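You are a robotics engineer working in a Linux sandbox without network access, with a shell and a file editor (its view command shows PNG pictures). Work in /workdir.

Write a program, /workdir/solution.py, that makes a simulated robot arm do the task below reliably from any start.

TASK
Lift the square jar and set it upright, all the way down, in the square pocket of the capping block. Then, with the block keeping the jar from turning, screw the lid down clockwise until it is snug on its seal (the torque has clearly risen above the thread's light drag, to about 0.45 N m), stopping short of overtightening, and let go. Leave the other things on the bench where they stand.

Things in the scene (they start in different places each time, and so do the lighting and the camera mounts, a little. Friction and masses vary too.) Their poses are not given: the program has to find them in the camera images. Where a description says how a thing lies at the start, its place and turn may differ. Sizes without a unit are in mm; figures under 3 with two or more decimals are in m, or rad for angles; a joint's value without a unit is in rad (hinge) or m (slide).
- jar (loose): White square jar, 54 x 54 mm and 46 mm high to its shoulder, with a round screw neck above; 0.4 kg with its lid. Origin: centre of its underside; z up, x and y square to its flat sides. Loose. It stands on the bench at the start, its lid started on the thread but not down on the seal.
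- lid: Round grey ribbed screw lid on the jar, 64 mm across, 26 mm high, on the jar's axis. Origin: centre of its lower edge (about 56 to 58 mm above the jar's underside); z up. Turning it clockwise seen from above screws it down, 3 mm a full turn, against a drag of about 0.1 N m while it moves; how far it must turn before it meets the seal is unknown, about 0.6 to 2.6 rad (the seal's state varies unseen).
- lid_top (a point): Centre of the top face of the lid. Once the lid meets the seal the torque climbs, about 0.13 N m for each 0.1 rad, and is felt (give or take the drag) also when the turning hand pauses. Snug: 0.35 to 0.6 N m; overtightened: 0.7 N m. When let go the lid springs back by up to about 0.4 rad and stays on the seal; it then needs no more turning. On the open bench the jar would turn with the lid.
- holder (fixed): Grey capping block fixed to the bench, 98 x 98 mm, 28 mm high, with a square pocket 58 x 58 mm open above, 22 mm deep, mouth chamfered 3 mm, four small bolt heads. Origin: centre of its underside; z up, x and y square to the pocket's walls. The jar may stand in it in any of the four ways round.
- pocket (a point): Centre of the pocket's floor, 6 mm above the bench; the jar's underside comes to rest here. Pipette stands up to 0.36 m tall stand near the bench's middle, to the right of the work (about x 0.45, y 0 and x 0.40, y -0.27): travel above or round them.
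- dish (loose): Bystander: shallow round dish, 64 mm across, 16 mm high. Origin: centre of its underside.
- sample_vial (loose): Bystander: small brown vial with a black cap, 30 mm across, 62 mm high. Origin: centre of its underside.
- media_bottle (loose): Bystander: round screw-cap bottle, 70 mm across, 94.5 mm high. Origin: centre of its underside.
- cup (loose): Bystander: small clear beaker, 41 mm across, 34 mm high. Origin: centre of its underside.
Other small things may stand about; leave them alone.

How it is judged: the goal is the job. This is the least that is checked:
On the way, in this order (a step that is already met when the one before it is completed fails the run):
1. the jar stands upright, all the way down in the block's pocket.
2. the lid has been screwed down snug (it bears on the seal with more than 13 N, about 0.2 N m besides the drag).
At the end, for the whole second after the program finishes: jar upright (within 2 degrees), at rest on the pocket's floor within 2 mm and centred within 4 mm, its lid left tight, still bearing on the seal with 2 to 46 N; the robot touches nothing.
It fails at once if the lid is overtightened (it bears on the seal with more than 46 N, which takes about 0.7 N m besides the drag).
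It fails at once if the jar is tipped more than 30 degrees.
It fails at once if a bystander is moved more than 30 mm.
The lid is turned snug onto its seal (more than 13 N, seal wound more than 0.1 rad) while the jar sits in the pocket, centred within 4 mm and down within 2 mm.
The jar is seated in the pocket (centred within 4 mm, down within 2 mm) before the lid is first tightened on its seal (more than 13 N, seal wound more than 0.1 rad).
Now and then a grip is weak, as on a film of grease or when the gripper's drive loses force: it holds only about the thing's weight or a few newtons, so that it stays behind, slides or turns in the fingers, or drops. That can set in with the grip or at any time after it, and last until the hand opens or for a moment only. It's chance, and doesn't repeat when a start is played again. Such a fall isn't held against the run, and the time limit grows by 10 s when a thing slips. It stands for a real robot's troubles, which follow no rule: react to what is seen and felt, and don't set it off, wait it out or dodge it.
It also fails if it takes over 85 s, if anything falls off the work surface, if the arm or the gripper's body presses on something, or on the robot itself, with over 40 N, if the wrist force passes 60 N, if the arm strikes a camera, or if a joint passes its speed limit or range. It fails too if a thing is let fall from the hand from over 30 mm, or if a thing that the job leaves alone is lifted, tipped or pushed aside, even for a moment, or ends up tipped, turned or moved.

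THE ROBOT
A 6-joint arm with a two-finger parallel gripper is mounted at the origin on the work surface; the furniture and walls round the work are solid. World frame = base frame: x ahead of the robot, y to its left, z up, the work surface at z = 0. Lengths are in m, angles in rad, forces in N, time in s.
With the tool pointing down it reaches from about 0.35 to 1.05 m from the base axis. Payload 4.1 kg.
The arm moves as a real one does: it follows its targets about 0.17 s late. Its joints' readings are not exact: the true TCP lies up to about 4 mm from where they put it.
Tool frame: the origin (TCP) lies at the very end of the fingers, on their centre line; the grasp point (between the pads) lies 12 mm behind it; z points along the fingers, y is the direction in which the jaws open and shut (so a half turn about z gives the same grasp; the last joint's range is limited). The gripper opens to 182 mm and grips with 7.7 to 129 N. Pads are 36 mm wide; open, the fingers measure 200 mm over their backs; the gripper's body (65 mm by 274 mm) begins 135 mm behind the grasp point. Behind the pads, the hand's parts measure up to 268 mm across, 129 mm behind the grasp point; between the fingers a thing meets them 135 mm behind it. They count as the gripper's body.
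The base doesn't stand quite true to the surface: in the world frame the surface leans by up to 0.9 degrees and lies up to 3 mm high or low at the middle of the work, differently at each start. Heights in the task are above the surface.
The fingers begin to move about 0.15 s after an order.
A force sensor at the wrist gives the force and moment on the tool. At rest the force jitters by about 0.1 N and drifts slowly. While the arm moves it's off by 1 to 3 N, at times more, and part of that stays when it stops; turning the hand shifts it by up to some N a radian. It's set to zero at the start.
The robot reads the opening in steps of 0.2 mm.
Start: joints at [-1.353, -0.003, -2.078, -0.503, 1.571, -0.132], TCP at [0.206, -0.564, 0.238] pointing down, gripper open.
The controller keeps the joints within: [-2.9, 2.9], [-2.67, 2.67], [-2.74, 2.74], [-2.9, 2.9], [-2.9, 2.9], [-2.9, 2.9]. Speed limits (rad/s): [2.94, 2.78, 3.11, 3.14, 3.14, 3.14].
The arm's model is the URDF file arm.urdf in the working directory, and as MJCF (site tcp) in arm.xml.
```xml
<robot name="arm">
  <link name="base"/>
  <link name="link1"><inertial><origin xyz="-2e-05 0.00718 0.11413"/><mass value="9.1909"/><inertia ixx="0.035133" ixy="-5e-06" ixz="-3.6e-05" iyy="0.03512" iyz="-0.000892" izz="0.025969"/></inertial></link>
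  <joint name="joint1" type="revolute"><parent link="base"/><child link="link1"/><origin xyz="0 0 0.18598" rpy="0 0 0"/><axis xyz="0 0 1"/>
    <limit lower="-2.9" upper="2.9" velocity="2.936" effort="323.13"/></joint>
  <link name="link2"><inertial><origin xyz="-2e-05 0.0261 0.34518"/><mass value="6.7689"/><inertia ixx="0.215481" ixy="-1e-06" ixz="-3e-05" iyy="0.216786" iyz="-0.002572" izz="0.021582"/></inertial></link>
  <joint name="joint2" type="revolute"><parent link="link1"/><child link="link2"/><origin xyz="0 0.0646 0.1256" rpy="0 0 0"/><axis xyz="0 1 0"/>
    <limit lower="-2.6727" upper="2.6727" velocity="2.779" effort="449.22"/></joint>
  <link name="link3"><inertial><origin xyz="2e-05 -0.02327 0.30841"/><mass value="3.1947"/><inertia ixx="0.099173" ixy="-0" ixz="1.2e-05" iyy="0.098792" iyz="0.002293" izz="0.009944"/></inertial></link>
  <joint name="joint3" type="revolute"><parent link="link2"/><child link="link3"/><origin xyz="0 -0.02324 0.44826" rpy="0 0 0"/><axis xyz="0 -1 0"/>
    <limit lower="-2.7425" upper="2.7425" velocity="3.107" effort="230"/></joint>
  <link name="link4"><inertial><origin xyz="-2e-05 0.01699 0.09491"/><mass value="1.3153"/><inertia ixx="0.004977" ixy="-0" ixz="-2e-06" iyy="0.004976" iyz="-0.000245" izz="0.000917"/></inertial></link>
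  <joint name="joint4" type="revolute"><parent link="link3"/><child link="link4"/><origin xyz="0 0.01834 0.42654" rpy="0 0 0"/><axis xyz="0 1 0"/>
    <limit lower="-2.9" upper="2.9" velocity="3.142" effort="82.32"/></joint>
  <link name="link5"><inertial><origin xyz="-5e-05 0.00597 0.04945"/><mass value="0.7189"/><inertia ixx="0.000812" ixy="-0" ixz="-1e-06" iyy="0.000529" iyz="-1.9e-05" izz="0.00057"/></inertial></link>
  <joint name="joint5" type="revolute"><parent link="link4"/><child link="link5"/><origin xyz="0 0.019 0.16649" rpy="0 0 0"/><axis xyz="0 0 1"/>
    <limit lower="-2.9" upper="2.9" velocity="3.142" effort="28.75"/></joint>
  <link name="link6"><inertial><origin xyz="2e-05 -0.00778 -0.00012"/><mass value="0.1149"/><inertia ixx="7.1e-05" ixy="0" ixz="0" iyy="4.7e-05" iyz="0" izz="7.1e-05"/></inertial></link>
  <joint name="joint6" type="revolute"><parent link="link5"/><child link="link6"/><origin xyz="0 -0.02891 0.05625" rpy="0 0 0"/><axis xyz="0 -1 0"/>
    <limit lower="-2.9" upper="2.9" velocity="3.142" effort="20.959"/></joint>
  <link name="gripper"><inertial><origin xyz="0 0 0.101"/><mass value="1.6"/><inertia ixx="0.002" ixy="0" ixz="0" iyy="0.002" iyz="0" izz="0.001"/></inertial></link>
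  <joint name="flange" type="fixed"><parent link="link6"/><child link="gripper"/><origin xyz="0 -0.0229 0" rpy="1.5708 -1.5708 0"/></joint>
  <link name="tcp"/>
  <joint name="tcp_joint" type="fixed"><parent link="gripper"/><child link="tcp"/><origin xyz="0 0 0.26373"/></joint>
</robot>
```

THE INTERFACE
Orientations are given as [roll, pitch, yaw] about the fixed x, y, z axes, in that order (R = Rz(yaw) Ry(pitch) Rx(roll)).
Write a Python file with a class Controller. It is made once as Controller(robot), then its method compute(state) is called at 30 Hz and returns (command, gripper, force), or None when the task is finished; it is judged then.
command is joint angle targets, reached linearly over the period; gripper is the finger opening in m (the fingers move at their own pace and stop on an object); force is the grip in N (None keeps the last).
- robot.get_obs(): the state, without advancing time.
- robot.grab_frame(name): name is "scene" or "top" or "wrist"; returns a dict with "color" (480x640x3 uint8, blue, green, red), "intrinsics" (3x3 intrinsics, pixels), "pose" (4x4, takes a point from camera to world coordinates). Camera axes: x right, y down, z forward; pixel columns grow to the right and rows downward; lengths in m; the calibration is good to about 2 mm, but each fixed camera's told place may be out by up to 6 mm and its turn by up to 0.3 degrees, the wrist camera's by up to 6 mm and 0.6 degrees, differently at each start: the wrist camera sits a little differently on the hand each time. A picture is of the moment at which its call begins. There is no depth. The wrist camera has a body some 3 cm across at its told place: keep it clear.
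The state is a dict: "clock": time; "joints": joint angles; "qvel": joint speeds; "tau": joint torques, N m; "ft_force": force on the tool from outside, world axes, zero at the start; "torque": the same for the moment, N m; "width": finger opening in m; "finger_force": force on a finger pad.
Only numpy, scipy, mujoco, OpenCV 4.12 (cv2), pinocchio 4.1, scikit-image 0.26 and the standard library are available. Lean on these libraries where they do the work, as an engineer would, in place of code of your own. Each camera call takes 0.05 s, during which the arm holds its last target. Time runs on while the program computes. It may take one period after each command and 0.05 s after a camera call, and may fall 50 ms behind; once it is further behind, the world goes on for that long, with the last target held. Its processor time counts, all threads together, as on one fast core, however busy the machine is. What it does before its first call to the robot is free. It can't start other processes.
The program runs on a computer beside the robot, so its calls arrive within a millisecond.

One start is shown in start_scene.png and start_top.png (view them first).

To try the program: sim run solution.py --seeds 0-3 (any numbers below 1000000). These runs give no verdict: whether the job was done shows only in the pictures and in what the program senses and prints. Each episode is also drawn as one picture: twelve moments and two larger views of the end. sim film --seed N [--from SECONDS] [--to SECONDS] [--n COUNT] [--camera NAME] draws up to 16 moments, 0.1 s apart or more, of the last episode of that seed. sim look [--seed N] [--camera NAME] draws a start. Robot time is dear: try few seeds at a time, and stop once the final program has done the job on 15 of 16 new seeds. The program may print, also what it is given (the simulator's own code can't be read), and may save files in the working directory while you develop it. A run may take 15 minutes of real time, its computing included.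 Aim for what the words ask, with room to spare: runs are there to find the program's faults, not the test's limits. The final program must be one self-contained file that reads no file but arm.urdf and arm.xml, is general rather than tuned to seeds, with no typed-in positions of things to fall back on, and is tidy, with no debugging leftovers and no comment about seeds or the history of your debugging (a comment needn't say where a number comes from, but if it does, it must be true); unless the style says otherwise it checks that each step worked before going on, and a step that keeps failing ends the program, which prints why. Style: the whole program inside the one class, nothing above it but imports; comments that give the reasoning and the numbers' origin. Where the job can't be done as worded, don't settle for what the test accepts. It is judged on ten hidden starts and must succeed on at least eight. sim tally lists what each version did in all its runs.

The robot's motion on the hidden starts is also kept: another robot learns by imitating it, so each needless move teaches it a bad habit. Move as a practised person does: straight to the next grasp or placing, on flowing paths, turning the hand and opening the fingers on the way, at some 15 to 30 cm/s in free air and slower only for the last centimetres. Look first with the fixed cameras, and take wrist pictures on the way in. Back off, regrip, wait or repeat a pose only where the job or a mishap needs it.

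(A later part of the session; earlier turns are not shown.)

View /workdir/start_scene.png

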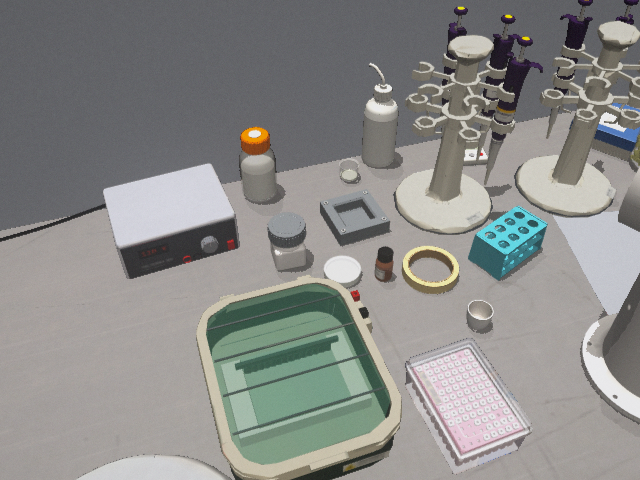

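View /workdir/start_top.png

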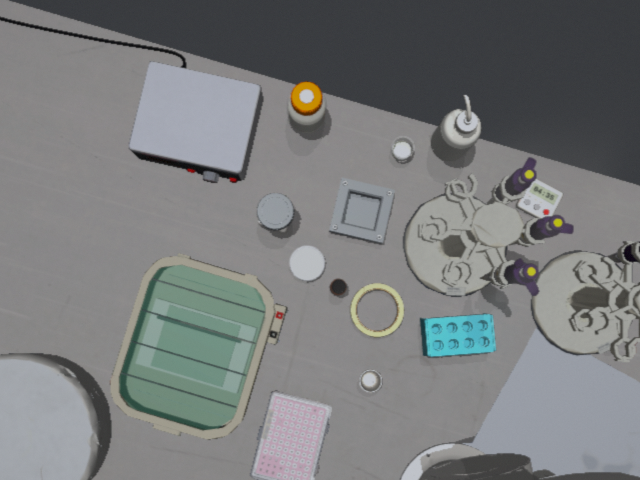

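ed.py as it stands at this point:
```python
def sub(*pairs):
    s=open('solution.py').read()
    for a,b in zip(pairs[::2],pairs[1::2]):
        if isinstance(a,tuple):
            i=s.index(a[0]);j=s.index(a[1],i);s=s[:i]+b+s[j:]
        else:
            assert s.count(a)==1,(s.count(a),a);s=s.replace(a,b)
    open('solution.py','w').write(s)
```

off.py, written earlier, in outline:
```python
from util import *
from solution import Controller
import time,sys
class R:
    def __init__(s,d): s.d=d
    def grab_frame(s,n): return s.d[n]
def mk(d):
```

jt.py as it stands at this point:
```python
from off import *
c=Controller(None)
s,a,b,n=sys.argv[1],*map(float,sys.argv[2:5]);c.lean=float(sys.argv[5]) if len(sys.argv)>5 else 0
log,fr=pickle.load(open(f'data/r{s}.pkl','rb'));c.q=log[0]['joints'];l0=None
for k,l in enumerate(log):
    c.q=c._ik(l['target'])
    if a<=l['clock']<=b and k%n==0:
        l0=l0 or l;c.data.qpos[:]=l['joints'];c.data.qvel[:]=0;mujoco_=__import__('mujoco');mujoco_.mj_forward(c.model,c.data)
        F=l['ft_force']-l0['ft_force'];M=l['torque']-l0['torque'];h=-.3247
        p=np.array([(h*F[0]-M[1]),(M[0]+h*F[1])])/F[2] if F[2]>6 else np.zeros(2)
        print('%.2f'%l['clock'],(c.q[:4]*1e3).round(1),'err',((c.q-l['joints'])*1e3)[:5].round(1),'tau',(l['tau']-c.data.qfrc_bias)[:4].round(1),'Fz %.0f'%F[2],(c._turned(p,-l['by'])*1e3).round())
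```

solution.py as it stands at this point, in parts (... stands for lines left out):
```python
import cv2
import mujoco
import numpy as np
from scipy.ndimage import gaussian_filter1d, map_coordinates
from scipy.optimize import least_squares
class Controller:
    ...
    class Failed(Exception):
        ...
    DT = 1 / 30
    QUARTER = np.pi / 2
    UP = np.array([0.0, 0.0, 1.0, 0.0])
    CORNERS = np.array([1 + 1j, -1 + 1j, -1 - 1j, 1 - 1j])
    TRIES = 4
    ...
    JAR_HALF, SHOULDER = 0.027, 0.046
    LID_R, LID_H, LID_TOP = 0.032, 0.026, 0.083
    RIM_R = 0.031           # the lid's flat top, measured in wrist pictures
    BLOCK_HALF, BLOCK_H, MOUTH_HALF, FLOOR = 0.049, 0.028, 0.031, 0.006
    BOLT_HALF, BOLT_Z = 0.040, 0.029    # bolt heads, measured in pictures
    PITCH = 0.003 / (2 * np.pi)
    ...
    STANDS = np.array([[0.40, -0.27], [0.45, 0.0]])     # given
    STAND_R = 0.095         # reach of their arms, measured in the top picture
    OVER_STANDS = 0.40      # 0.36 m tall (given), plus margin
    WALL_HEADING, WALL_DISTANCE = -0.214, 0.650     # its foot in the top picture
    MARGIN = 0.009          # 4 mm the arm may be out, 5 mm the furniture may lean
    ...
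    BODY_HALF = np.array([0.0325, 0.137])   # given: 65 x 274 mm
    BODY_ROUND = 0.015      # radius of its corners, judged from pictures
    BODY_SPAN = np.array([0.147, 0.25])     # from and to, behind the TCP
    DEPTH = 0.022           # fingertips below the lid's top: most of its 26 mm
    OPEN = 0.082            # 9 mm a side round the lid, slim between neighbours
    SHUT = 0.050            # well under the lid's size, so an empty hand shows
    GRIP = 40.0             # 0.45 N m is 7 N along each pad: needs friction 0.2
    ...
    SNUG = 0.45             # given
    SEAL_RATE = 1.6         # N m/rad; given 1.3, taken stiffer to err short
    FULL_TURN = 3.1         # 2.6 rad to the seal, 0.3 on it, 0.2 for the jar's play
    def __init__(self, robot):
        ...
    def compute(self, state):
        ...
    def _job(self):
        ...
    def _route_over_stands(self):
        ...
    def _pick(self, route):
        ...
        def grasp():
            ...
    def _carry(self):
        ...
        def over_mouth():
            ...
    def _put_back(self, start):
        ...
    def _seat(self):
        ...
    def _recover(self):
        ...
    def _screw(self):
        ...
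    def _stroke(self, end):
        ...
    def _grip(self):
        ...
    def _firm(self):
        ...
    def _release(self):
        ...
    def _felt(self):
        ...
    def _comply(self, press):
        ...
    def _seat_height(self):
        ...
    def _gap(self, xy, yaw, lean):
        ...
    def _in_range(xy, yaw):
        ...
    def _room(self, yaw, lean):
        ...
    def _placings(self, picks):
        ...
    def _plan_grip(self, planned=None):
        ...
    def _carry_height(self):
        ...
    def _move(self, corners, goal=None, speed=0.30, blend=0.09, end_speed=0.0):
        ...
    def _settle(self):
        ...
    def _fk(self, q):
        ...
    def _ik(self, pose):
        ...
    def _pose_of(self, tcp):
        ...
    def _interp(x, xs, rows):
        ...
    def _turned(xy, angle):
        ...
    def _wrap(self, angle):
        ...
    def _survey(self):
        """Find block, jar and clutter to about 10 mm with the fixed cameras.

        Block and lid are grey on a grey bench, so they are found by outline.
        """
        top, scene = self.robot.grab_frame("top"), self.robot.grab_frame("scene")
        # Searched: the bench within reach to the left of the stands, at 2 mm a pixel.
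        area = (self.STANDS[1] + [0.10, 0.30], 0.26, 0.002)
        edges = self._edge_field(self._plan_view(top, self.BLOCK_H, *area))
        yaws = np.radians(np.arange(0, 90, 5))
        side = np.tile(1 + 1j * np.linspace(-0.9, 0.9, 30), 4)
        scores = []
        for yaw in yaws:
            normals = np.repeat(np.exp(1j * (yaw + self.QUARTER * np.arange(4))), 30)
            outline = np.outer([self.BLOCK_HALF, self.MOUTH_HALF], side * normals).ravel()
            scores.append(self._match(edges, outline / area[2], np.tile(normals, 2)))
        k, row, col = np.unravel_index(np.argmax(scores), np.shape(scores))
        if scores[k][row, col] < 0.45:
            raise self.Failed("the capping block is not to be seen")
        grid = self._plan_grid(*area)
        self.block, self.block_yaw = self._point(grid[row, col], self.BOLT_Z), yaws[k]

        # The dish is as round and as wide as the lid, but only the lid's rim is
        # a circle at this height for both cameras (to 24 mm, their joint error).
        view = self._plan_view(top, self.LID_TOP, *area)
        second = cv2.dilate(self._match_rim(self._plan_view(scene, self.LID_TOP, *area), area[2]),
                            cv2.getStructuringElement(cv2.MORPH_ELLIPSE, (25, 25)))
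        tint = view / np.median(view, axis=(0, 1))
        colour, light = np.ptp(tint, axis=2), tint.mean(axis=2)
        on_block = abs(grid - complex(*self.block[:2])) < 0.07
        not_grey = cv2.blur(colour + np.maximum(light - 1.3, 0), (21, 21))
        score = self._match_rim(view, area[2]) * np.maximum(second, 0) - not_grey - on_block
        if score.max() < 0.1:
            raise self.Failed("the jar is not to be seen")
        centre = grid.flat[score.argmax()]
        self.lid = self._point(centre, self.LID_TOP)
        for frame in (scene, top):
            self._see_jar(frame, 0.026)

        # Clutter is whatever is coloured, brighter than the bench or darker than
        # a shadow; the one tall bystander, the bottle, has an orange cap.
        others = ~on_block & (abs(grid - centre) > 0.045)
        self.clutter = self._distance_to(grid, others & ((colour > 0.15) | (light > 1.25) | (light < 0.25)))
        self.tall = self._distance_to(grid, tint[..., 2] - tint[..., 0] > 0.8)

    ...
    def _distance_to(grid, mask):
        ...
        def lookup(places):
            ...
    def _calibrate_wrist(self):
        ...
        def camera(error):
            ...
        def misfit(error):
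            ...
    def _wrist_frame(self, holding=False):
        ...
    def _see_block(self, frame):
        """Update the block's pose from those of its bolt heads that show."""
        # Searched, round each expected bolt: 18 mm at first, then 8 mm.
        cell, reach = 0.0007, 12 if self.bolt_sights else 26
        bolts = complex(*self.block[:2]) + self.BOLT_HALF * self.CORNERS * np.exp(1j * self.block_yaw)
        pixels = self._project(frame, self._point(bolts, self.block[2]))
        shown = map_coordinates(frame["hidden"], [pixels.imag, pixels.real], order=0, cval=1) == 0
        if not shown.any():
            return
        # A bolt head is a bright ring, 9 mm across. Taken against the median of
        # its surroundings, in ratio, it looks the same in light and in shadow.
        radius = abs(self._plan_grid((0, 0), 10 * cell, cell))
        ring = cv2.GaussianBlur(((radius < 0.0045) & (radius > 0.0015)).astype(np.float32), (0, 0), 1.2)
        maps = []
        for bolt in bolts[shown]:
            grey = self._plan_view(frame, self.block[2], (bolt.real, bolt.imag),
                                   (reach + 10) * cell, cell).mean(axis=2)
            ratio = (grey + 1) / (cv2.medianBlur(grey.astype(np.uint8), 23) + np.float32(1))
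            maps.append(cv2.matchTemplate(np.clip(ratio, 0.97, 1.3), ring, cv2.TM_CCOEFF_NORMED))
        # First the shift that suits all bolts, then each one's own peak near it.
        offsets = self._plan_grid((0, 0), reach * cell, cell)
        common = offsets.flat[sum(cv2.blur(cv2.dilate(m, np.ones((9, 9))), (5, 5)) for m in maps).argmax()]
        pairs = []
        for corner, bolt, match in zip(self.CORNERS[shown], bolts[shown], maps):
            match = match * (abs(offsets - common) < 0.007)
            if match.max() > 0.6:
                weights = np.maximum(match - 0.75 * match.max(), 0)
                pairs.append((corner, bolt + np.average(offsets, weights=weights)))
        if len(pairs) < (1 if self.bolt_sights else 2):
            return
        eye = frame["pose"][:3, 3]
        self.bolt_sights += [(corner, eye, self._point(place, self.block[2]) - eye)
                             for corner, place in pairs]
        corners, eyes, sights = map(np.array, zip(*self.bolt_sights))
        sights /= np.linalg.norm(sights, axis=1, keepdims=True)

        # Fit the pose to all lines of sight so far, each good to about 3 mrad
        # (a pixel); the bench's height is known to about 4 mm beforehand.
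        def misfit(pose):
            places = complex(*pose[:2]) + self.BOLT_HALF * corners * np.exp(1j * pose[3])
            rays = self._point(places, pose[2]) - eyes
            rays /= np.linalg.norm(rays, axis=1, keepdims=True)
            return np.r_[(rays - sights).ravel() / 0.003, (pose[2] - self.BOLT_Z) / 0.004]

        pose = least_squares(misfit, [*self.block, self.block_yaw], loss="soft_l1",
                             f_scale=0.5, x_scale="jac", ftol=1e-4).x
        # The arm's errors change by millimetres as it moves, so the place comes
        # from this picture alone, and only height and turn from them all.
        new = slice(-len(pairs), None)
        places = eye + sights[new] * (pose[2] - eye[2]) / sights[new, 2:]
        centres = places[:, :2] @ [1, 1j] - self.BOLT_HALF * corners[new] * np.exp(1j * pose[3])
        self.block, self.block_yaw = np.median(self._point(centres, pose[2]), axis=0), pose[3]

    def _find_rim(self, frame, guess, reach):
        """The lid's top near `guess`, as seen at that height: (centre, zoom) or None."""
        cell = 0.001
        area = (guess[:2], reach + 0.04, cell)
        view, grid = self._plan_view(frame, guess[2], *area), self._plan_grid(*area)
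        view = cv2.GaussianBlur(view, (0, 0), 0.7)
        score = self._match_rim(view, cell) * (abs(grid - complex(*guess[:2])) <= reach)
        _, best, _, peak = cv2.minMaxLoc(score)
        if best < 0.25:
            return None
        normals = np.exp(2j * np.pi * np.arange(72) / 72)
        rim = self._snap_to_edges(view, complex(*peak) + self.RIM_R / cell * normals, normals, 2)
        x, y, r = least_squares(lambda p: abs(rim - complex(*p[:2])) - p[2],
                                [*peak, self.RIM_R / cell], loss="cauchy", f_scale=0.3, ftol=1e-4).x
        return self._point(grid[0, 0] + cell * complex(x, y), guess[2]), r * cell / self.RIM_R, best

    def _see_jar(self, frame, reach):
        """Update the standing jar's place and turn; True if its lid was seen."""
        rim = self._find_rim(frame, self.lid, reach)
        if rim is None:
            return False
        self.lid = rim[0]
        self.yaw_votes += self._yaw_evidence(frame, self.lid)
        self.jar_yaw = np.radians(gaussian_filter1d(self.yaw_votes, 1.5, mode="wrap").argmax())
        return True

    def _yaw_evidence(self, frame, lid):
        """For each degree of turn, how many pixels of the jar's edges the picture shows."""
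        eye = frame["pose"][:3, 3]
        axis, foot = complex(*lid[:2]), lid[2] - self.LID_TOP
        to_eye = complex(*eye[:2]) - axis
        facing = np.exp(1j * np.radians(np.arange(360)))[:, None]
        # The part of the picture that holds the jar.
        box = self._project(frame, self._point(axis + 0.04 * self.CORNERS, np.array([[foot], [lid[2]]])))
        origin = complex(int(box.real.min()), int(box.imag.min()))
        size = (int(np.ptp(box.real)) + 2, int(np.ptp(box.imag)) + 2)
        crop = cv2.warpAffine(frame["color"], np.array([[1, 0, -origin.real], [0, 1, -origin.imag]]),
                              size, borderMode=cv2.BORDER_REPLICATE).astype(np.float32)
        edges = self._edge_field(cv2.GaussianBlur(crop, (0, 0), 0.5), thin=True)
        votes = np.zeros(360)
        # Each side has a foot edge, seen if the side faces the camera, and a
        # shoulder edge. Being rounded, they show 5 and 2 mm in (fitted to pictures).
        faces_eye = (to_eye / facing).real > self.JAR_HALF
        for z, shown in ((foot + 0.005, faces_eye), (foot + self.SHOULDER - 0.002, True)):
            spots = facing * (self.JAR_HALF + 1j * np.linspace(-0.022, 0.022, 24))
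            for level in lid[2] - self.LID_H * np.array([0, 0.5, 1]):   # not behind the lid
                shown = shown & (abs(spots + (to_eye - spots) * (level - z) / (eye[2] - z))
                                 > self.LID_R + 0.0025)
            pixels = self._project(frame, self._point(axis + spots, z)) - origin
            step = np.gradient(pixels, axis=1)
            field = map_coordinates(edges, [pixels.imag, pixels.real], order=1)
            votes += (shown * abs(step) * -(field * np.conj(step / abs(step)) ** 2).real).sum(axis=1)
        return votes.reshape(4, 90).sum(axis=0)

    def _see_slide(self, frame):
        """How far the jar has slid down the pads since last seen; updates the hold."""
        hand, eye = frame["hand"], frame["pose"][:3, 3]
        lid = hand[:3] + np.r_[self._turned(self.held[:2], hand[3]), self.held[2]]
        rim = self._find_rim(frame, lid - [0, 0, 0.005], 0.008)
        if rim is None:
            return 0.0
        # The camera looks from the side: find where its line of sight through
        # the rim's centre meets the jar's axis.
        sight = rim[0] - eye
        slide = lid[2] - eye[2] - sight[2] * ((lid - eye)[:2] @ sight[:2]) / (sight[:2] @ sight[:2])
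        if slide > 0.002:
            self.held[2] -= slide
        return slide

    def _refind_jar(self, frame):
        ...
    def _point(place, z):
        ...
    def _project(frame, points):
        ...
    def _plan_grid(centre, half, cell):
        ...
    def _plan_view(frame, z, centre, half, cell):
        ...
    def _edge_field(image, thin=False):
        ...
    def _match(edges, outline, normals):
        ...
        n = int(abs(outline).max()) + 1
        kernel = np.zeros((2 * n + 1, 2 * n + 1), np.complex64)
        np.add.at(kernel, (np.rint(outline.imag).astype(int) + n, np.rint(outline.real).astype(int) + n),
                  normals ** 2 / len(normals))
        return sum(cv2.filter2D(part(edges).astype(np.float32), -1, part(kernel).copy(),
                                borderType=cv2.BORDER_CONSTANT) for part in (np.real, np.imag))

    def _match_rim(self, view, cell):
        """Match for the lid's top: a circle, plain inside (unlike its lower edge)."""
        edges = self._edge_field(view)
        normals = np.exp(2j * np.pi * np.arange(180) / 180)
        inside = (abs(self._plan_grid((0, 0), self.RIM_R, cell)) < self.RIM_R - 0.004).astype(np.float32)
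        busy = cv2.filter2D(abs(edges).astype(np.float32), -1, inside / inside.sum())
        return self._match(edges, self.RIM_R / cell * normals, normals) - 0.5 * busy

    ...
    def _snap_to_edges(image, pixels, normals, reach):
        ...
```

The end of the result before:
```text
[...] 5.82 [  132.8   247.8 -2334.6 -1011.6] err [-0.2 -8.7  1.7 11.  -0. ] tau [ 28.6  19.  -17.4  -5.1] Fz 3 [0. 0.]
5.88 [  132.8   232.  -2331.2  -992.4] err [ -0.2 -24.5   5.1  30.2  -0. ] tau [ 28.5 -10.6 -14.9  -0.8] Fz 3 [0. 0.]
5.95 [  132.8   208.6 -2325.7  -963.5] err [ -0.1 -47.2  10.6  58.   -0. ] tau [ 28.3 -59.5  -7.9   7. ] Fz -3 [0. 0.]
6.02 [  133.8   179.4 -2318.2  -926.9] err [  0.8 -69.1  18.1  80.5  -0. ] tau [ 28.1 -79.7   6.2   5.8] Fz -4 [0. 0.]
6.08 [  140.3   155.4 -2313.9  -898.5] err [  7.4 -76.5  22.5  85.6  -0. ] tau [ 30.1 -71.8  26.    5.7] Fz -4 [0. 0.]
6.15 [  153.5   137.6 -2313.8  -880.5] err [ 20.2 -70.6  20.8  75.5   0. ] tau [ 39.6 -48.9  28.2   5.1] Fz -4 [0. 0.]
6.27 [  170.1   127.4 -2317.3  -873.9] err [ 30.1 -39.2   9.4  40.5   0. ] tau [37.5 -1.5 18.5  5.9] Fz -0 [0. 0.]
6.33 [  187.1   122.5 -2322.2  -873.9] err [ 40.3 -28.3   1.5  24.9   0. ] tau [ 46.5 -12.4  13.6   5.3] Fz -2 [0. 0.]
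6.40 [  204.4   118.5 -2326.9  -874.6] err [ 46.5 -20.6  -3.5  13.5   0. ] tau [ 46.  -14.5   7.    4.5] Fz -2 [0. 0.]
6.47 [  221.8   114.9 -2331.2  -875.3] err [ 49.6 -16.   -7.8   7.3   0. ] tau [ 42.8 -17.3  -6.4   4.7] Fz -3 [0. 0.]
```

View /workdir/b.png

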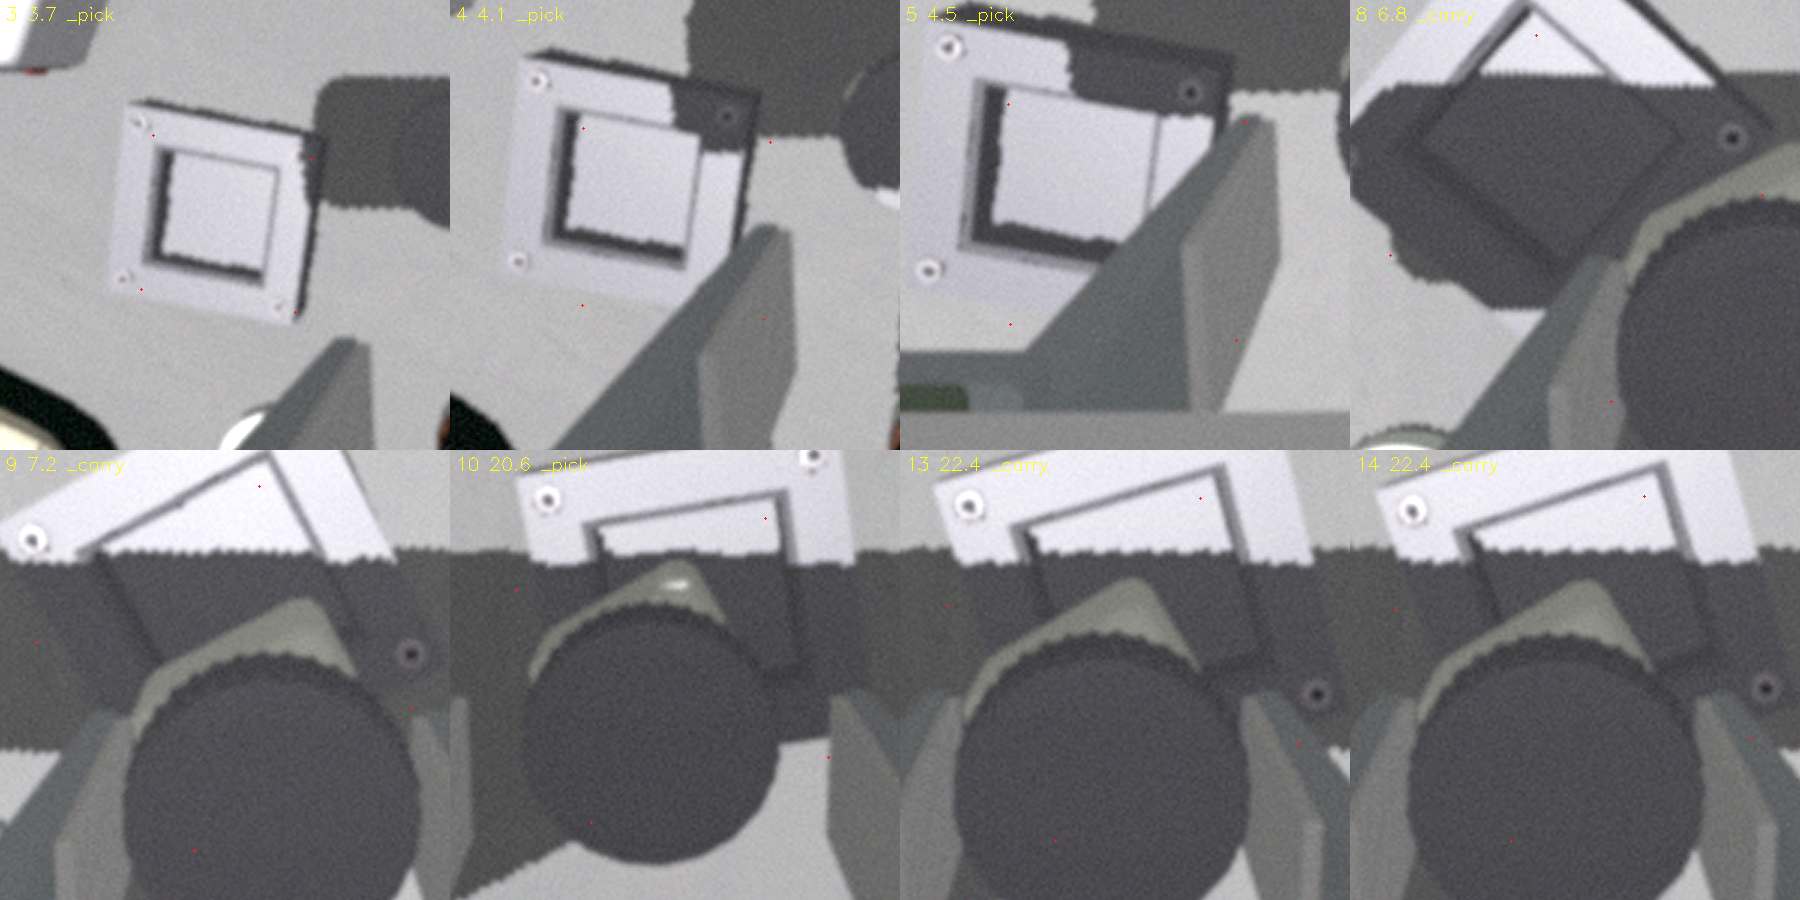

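```bash
cd /workdir; python3 - <<'E'
from ed import sub
sub(
("        side = np.tile(1 + 1j","        k, row, col"),'''        scores = [self._match_block(edges, yaw, area[2]) for yaw in yaws]
''',
"    def _match_rim(",'''    def _match_block(self, edges, yaw, cell):
        """Match for the block's top: its outer square and the pocket's mouth."""
        normals = np.repeat(np.exp(1j * (yaw + self.QUARTER * np.arange(4))), 30)
        square = normals * np.tile(1 + 1j * np.linspace(-0.9, 0.9, 30), 4)
        outline = np.outer([self.BLOCK_HALF, self.MOUTH_HALF], square).ravel()
        return self._match(edges, outline / cell, np.tile(normals, 2))

    def _match_rim(''',
("        # Searched, round each expected bolt","        eye = frame[\"pose\"][:3, 3]\n        self.bolt_sights"),'''        if not self.bolt_sights:
            # The outline is coarser than the bolts, but harder to mistake.
            area = (self.block[:2], 0.1, 0.002)
            grid = self._plan_grid(*area)
            edges = self._edge_field(self._plan_view(frame, self.BLOCK_H, *area))
            score = self._match_block(edges, self.block_yaw, area[2])
            score *= abs(grid - complex(*self.block[:2])) < 0.025
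            if score.max() < 0.35:
                return
            self.block = self._point(grid.flat[score.argmax()], self.BOLT_Z)
        bolts = complex(*self.block[:2]) + self.BOLT_HALF * self.CORNERS * np.exp(1j * self.block_yaw)
        pixels = self._project(frame, self._point(bolts, self.block[2]))
        hidden = map_coordinates(frame["hidden"], [pixels.imag, pixels.real], order=0, cval=1)
        shifts = np.array([np.nan if hid else self._find_bolt(frame, bolt)
                           for bolt, hid in zip(bolts, hidden)], complex)
        # Keep the largest group that agrees on where the block is. At first
        # its turn is only known to some 4 degrees, or 6 mm between two bolts.
        agree = abs(shifts[:, None] - shifts) < (0.0025 if self.bolt_sights else 0.007)
        keep = agree[agree.sum(axis=1).argmax()]
        if keep.sum() <= np.isfinite(shifts).sum() / 2 or (keep.sum() < 3 and not self.bolt_sights):
            return
        pairs = list(zip(self.CORNERS[keep], (bolts + shifts)[keep]))
''',
"    def _find_rim(",'''    def _find_bolt(self, frame, expected):
        """The offset of a bolt head from its expected place (up to 6 mm), or nan."""
        # It is a bright ring, 9 mm across, with a dark socket. As a ratio to the
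        # median of its surroundings it looks the same in light and in shadow.
        cell, size, reach = 0.0007, 9, 11
        radius = abs(self._plan_grid((0, 0), size * cell, cell))
        ring = cv2.GaussianBlur(np.float32((radius < 0.0045) - 2.0 * (radius < 0.0018)), (0, 0), 1.3)
        grey = self._plan_view(frame, self.block[2], (expected.real, expected.imag),
                               (reach + size) * cell, cell).mean(axis=2)
        ratio = (grey + 1) / (cv2.medianBlur(grey.astype(np.uint8), 23) + np.float32(1))
        match = cv2.matchTemplate(np.clip(ratio, 0.9, 1.2), ring, cv2.TM_CCOEFF_NORMED)
        offsets = self._plan_grid((0, 0), reach * cell, cell)
        peak = offsets.flat[match.argmax()]
        self.dbg.append((round(float(match.max()),2),np.round(peak*1e3,1).item()))
        if match.max() < 0.6 or abs(peak) > 0.006:
            return np.nan
        weights = np.maximum(match - 0.6 * match.max(), 0) * (abs(offsets - peak) < 0.002)
        return np.average(offsets, weights=weights)

    def _find_rim(''',
("    def _see_jar","    def _yaw_evidence"),'''    def _see_jar(self, frame, reach):
        """Update the standing jar's place and turn; True if its lid was seen."""
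        rim = self._find_rim(frame, self.lid, reach)
        if rim is None:
            return False
        self.lid, zoom, _ = rim
        # From close by, the rim's apparent size tells its height to about 1 mm.
        eye = frame["pose"][:3, 3]
        if eye[2] - self.lid[2] < 0.35 and abs(zoom - 1) < 0.035:
            self.lid = eye + (self.lid - eye) / zoom
        self._vote(self._yaw_evidence(frame, self.lid))
        return True

    def _vote(self, evidence):
        self.yaw_votes += evidence
        self.jar_yaw = np.radians(gaussian_filter1d(self.yaw_votes, 1.0, mode="wrap").argmax())

''',
"def _yaw_evidence(self, frame, lid):","def _yaw_evidence(self, frame, lid, turned=0.0):",
"facing = np.exp(1j * np.radians(np.arange(360)))[:, None]","facing = np.exp(1j * (turned + np.radians(np.arange(360))))[:, None]",
("        votes = np.zeros(360)","    def _see_slide"),'''        # Each side has a foot edge, seen if the side faces the camera, and a
        # shoulder edge. Being rounded, they show 5 and 2 mm in (fitted to pictures).
        faces_eye = (to_eye / facing).real > self.JAR_HALF
        # A side may also be a pixel or so off, which must not pass for a turn.
        slack = np.linspace(-1.5, 1.5, 7)
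        votes = np.zeros((len(slack), 360))
        for z, shown in ((foot + 0.005, faces_eye), (foot + self.SHOULDER - 0.002, True)):
            spots = facing * (self.JAR_HALF + 1j * np.linspace(-0.022, 0.022, 24))
            for level in lid[2] - self.LID_H * np.array([0, 0.5, 1]):   # not behind the lid
                shown = shown & (abs(spots + (to_eye - spots) * (level - z) / (eye[2] - z))
                                 > self.LID_R + 0.0025)
            pixels = self._project(frame, self._point(axis + spots, z)) - origin
            step = np.gradient(pixels, axis=1)[shown]
            normals = 1j * step / abs(step)
            for row, at in zip(votes, pixels[shown] + np.outer(slack, normals)):
                field = map_coordinates(edges, [at.imag, at.real], order=1)
                row += np.bincount(shown.nonzero()[0], abs(step) * (field / normals ** 2).real, 360)
        return (votes * (1 - 0.06 * slack[:, None] ** 2)).max(axis=0).reshape(4, 90).sum(axis=0)

''')
E
cat > rp.py <<'E'
from off import *
from scipy.ndimage import gaussian_filter1d as G
for s in sys.argv[1:]:
    log,fr=pickle.load(open(f'data/r{s}.pkl','rb'));c=mk(dict({f['name']:f for f in fr[:3]},st=fr[0]['st']));c.target=None;print('seed',s,'survey',np.degrees(c.jar_yaw));H0=None
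    for f in fr[3:10]:
        l=log[f['k']];c.dbg=[];c.robot.d['wrist']=f;c.state=f['st'];F=c._wrist_frame(l['ph']!='_pick');H=F['hand'];t=time.time();n=len(c.bolt_sights);c._see_block(F)
        if H0 is None:
            if f is fr[3]: c.lid[2]=c.block[2]+.054
            c._see_jar(F,.025 if f is fr[3] else .008);t=time.time()-t;L=c.lid;v=c._yaw_evidence(F,L)
            if l['ph']!='_pick': H0=H;held=np.r_[c._turned((L-H[:3])[:2],-H[3]),L[2]-H[2]]
        else:
            L=H[:3]+np.r_[c._turned(held[:2],H[3]),held[2]];v=c._yaw_evidence(F,L,H[3]-H0[3]);r=c._find_rim(F,L,.008);e=F['pose'][:3,3];L=e+(r[0]-e)/r[1]-H[:3];L=np.r_[c._turned(L[:2],-H[3]),L[2]];t=0
        print('  ',L,G(v,1,mode='wrap').argmax(),round(v.max()),'|',c.block,round(np.degrees(c.block_yaw),1),len(c.bolt_sights)-n,c.dbg,round(t,3))
    print(held)
E
python3 rp.py 0 1 2 3; python3 jt.py 1 7.9 8.2 1 | cut -c1-5,90-; python3 jt.py 2 8.7 9 1| cut -c1-5,90-
```

```text
seed 0 survey 77.0
   [0.4679 0.4174 0.0852] 81 14 | [0.5982 0.1997 0.0312] 70.0 4 [(0.75, (0.7-0.7j)), (0.8, (-0.7-2.8j)), (0.83, (0.7-2.8j)), (0.75, (2.1-1.4j))] 0.017
   [0.4627 0.4217 0.0852] 3 39 | [0.5953 0.1995 0.0326] 69.9 4 [(0.88, (-2.8+0j)), (0.82, (-3.5-0.7j)), (0.82, (-2.8-0.7j)), (0.81, (-1.4-0.7j))] 0.021
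   [0.4618 0.4199 0.0852] 4 31 | [0.5931 0.1995 0.0336] 70.1 1 [(0.87, (-2.1-0.7j))] 0.02
   [0.4619 0.4193 0.0885] 4 44 | [0.5931 0.1995 0.0336] 70.1 0 [] 0.015
   [ 0.     -0.0003  0.0231] 3 46 | [0.5931 0.1995 0.0336] 70.1 0 [] 0
   [ 0.0022 -0.0003  0.0258] 4 47 | [0.5963 0.1982 0.0339] 69.8 2 [(0.87, (2.8-1.4j)), (0.87, (3.5-1.4j))] 0
   [-0.0002 -0.0002  0.0217] 4 41 | [0.5969 0.198  0.033 ] 69.5 2 [(0.82, (0.7-0.7j)), (0.89, (0.7+0j))] 0
[ 0.0001 -0.0004  0.023 ]
seed 1 survey 49.0
   [0.5422 0.1516 0.0843] 11 4 | [0.4685 0.2771 0.0303] 17.5 4 [(0.75, (-4.2+2.8j)), (0.73, (-3.5+0j)), (0.76, -0.7j), (0.73, 2.8j)] 0.019
   [0.5424 0.1519 0.0843] 48 11 | [0.4689 0.2769 0.0323] 17.5 3 [(0.83, 0.7j), (0.78, (-1.4+0j)), (0.79, 0j)] 0.015
   [0.5424 0.1518 0.0831] 45 20 | [0.4691 0.2764 0.0328] 17.5 2 [(0.88, 0j), (0.53, (-0.7+0j)), (0.64, -0.7j)] 0.016
   [0.5423 0.1514 0.0824] 49 47 | [0.469  0.2765 0.0323] 17.5 1 [(0.86, 0j), (0.48, (-0.7+0j)), (0.49, -0.7j)] 0.017
   [-0.0011 -0.      0.0172] 49 42 | [0.469  0.2762 0.0327] 17.5 3 [(0.87, 0j), (0.75, (-0.7+0j)), (0.65, -0.7j)] 0
   [-0.002   0.0001  0.016 ] 49 59 | [0.4676 0.2768 0.0321] 17.6 2 [(0.9, (-1.4+0.7j)), (0.86, (-1.4+0.7j))] 0
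   [-0.0013 -0.0001  0.0177] 49 65 | [0.467  0.2768 0.0313] 17.7 2 [(0.9, (-0.7+0j)), (0.89, (-0.7+0j))] 0
[-0.0017 -0.0001  0.0165]
seed 2 survey 14.999999999999998
   [0.5444 0.3022 0.0837] 14 12 | [0.5044 0.1749 0.0297] 73.2 4 [(0.72, (2.1+0j)), (0.72, (-0.7+0j)), (0.66, (-0.7-2.1j)), (0.68, (2.1-2.8j))] 0.019
   [0.5425 0.3037 0.0837] 15 10 | [0.5032 0.1755 0.0295] 73.3 3 [(0.81, (-1.4+0.7j)), (0.79, (-1.4+0.7j)), (0.74, (-0.7+0.7j))] 0.017
   [0.5411 0.303  0.0826] 13 15 | [0.5019 0.1757 0.0295] 73.1 2 [(0.91, (-1.4+0j)), (0.81, (-1.4+0.7j))] 0.019
   [0.5412 0.3033 0.0835] 16 30 | [0.5014 0.1754 0.0302] 73.1 2 [(0.93, (-0.7-0.7j)), (0.83, (-0.7-0.7j))] 0.014
   [-0.0005 -0.0004  0.021 ] 16 32 | [0.5013 0.1751 0.0305] 73.2 2 [(0.93, -0.7j), (0.84, 0j)] 0
   [-0.0003  0.0001  0.0212] 15 39 | [0.5018 0.1737 0.0302] 73.3 2 [(0.92, (0.7-1.4j)), (0.85, (0.7-1.4j))] 0
   [-0.0005  0.0001  0.0202] 16 43 | [0.5025 0.1732 0.0298] 73.2 1 [(0.91, (0.7-0.7j))] 0
[-0.0001 -0.0001  0.0216]
seed 3 survey 43.0
   [0.5658 0.1853 0.083 ] 42 6 | [0.504 0.308 0.029] 5.0 0 [(0.35, (-7+0.7j)), (0.37, (-6.3+6.3j)), (0.38, (-7.7-4.2j)), (0.49, (1.4+0j))] 0.019
   [0.5659 0.1846 0.083 ] 42 12 | [0.502 0.306 0.029] 5.0 0 [(0.52, (1.4+0.7j)), (0.49, (0.7+2.8j)), (0.73, (-1.4-1.4j))] 0.017
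   [0.5679 0.1849 0.0911] 41 26 | [0.502  0.3062 0.0312] 3.1 3 [(0.61, (0.7-2.1j)), (0.76, 0.7j), (0.71, (-1.4-4.2j))] 0.023
   [0.5688 0.1847 0.0911] 42 44 | [0.5025 0.3048 0.0325] 2.9 2 [(0.77, -0.7j), (0.33, (3.5-0.7j)), (0.89, -1.4j)] 0.018
   [ 0.0045 -0.0006  0.0319] 46 33 | [0.5026 0.3045 0.0328] 3.0 3 [(0.74, 0.7j), (0.76, 0j), (0.88, -0.7j)] 0
   [0.0018 0.0003 0.0282] 42 48 | [0.5016 0.3048 0.0325] 2.9 1 [(0.47, (2.8+4.9j)), (0.41, (-0.7+0j)), (0.84, (-0.7+0j))] 0
   [0.0045 0.0002 0.033 ] 42 43 | [0.501  0.3048 0.0322] 2.8 1 [(0.46, (2.8+4.9j)), (0.39, (-4.9+4.9j)), (0.91, (-0.7+0j))] 0
[ 0.0031 -0.0005  0.0308]
7.90 .5 -15.2  -7.1] Fz 0 [0. 0.]
7.93 .4 -15.5  -7. ] Fz 2 [0. 0.]
7.97 .8 -17.4  -5.3] Fz 9 [-7. -6.]
8.00 .5 -19.5  -4.6] Fz 12 [  3. -24.]
8.03 1.2  -4.3] Fz 15 [  6. -28.]
8.07 2.1  -3.8] Fz 18 [  7. -34.]
8.10 2.7  -3. ] Fz 21 [  7. -27.]
8.13 3.2  -2.5] Fz 22 [  3. -26.]
8.17 3.6  -2.4] Fz 24 [  4. -24.]
8.20 3.4  -2.5] Fz 24 [  4. -27.]
8.72 .9 -17.   -6.7] Fz 0 [0. 0.]
8.75 .8 -17.   -6.8] Fz -0 [0. 0.]
8.78 .1 -17.1  -6.6] Fz 9 [ 29. -19.]
8.82 8.8  -5. ] Fz 21 [23. -7.]
8.85 1.   -3.7] Fz 27 [20. -9.]
8.88 2.2  -3.2] Fz 20 [44. 17.]
8.92 2.8  -3.7] Fz 14 [ 35. -18.]
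8.95 2.7  -2.3] Fz 24 [24. -9.]
8.98 2.5  -2.1] Fz 26 [23. -8.]
```

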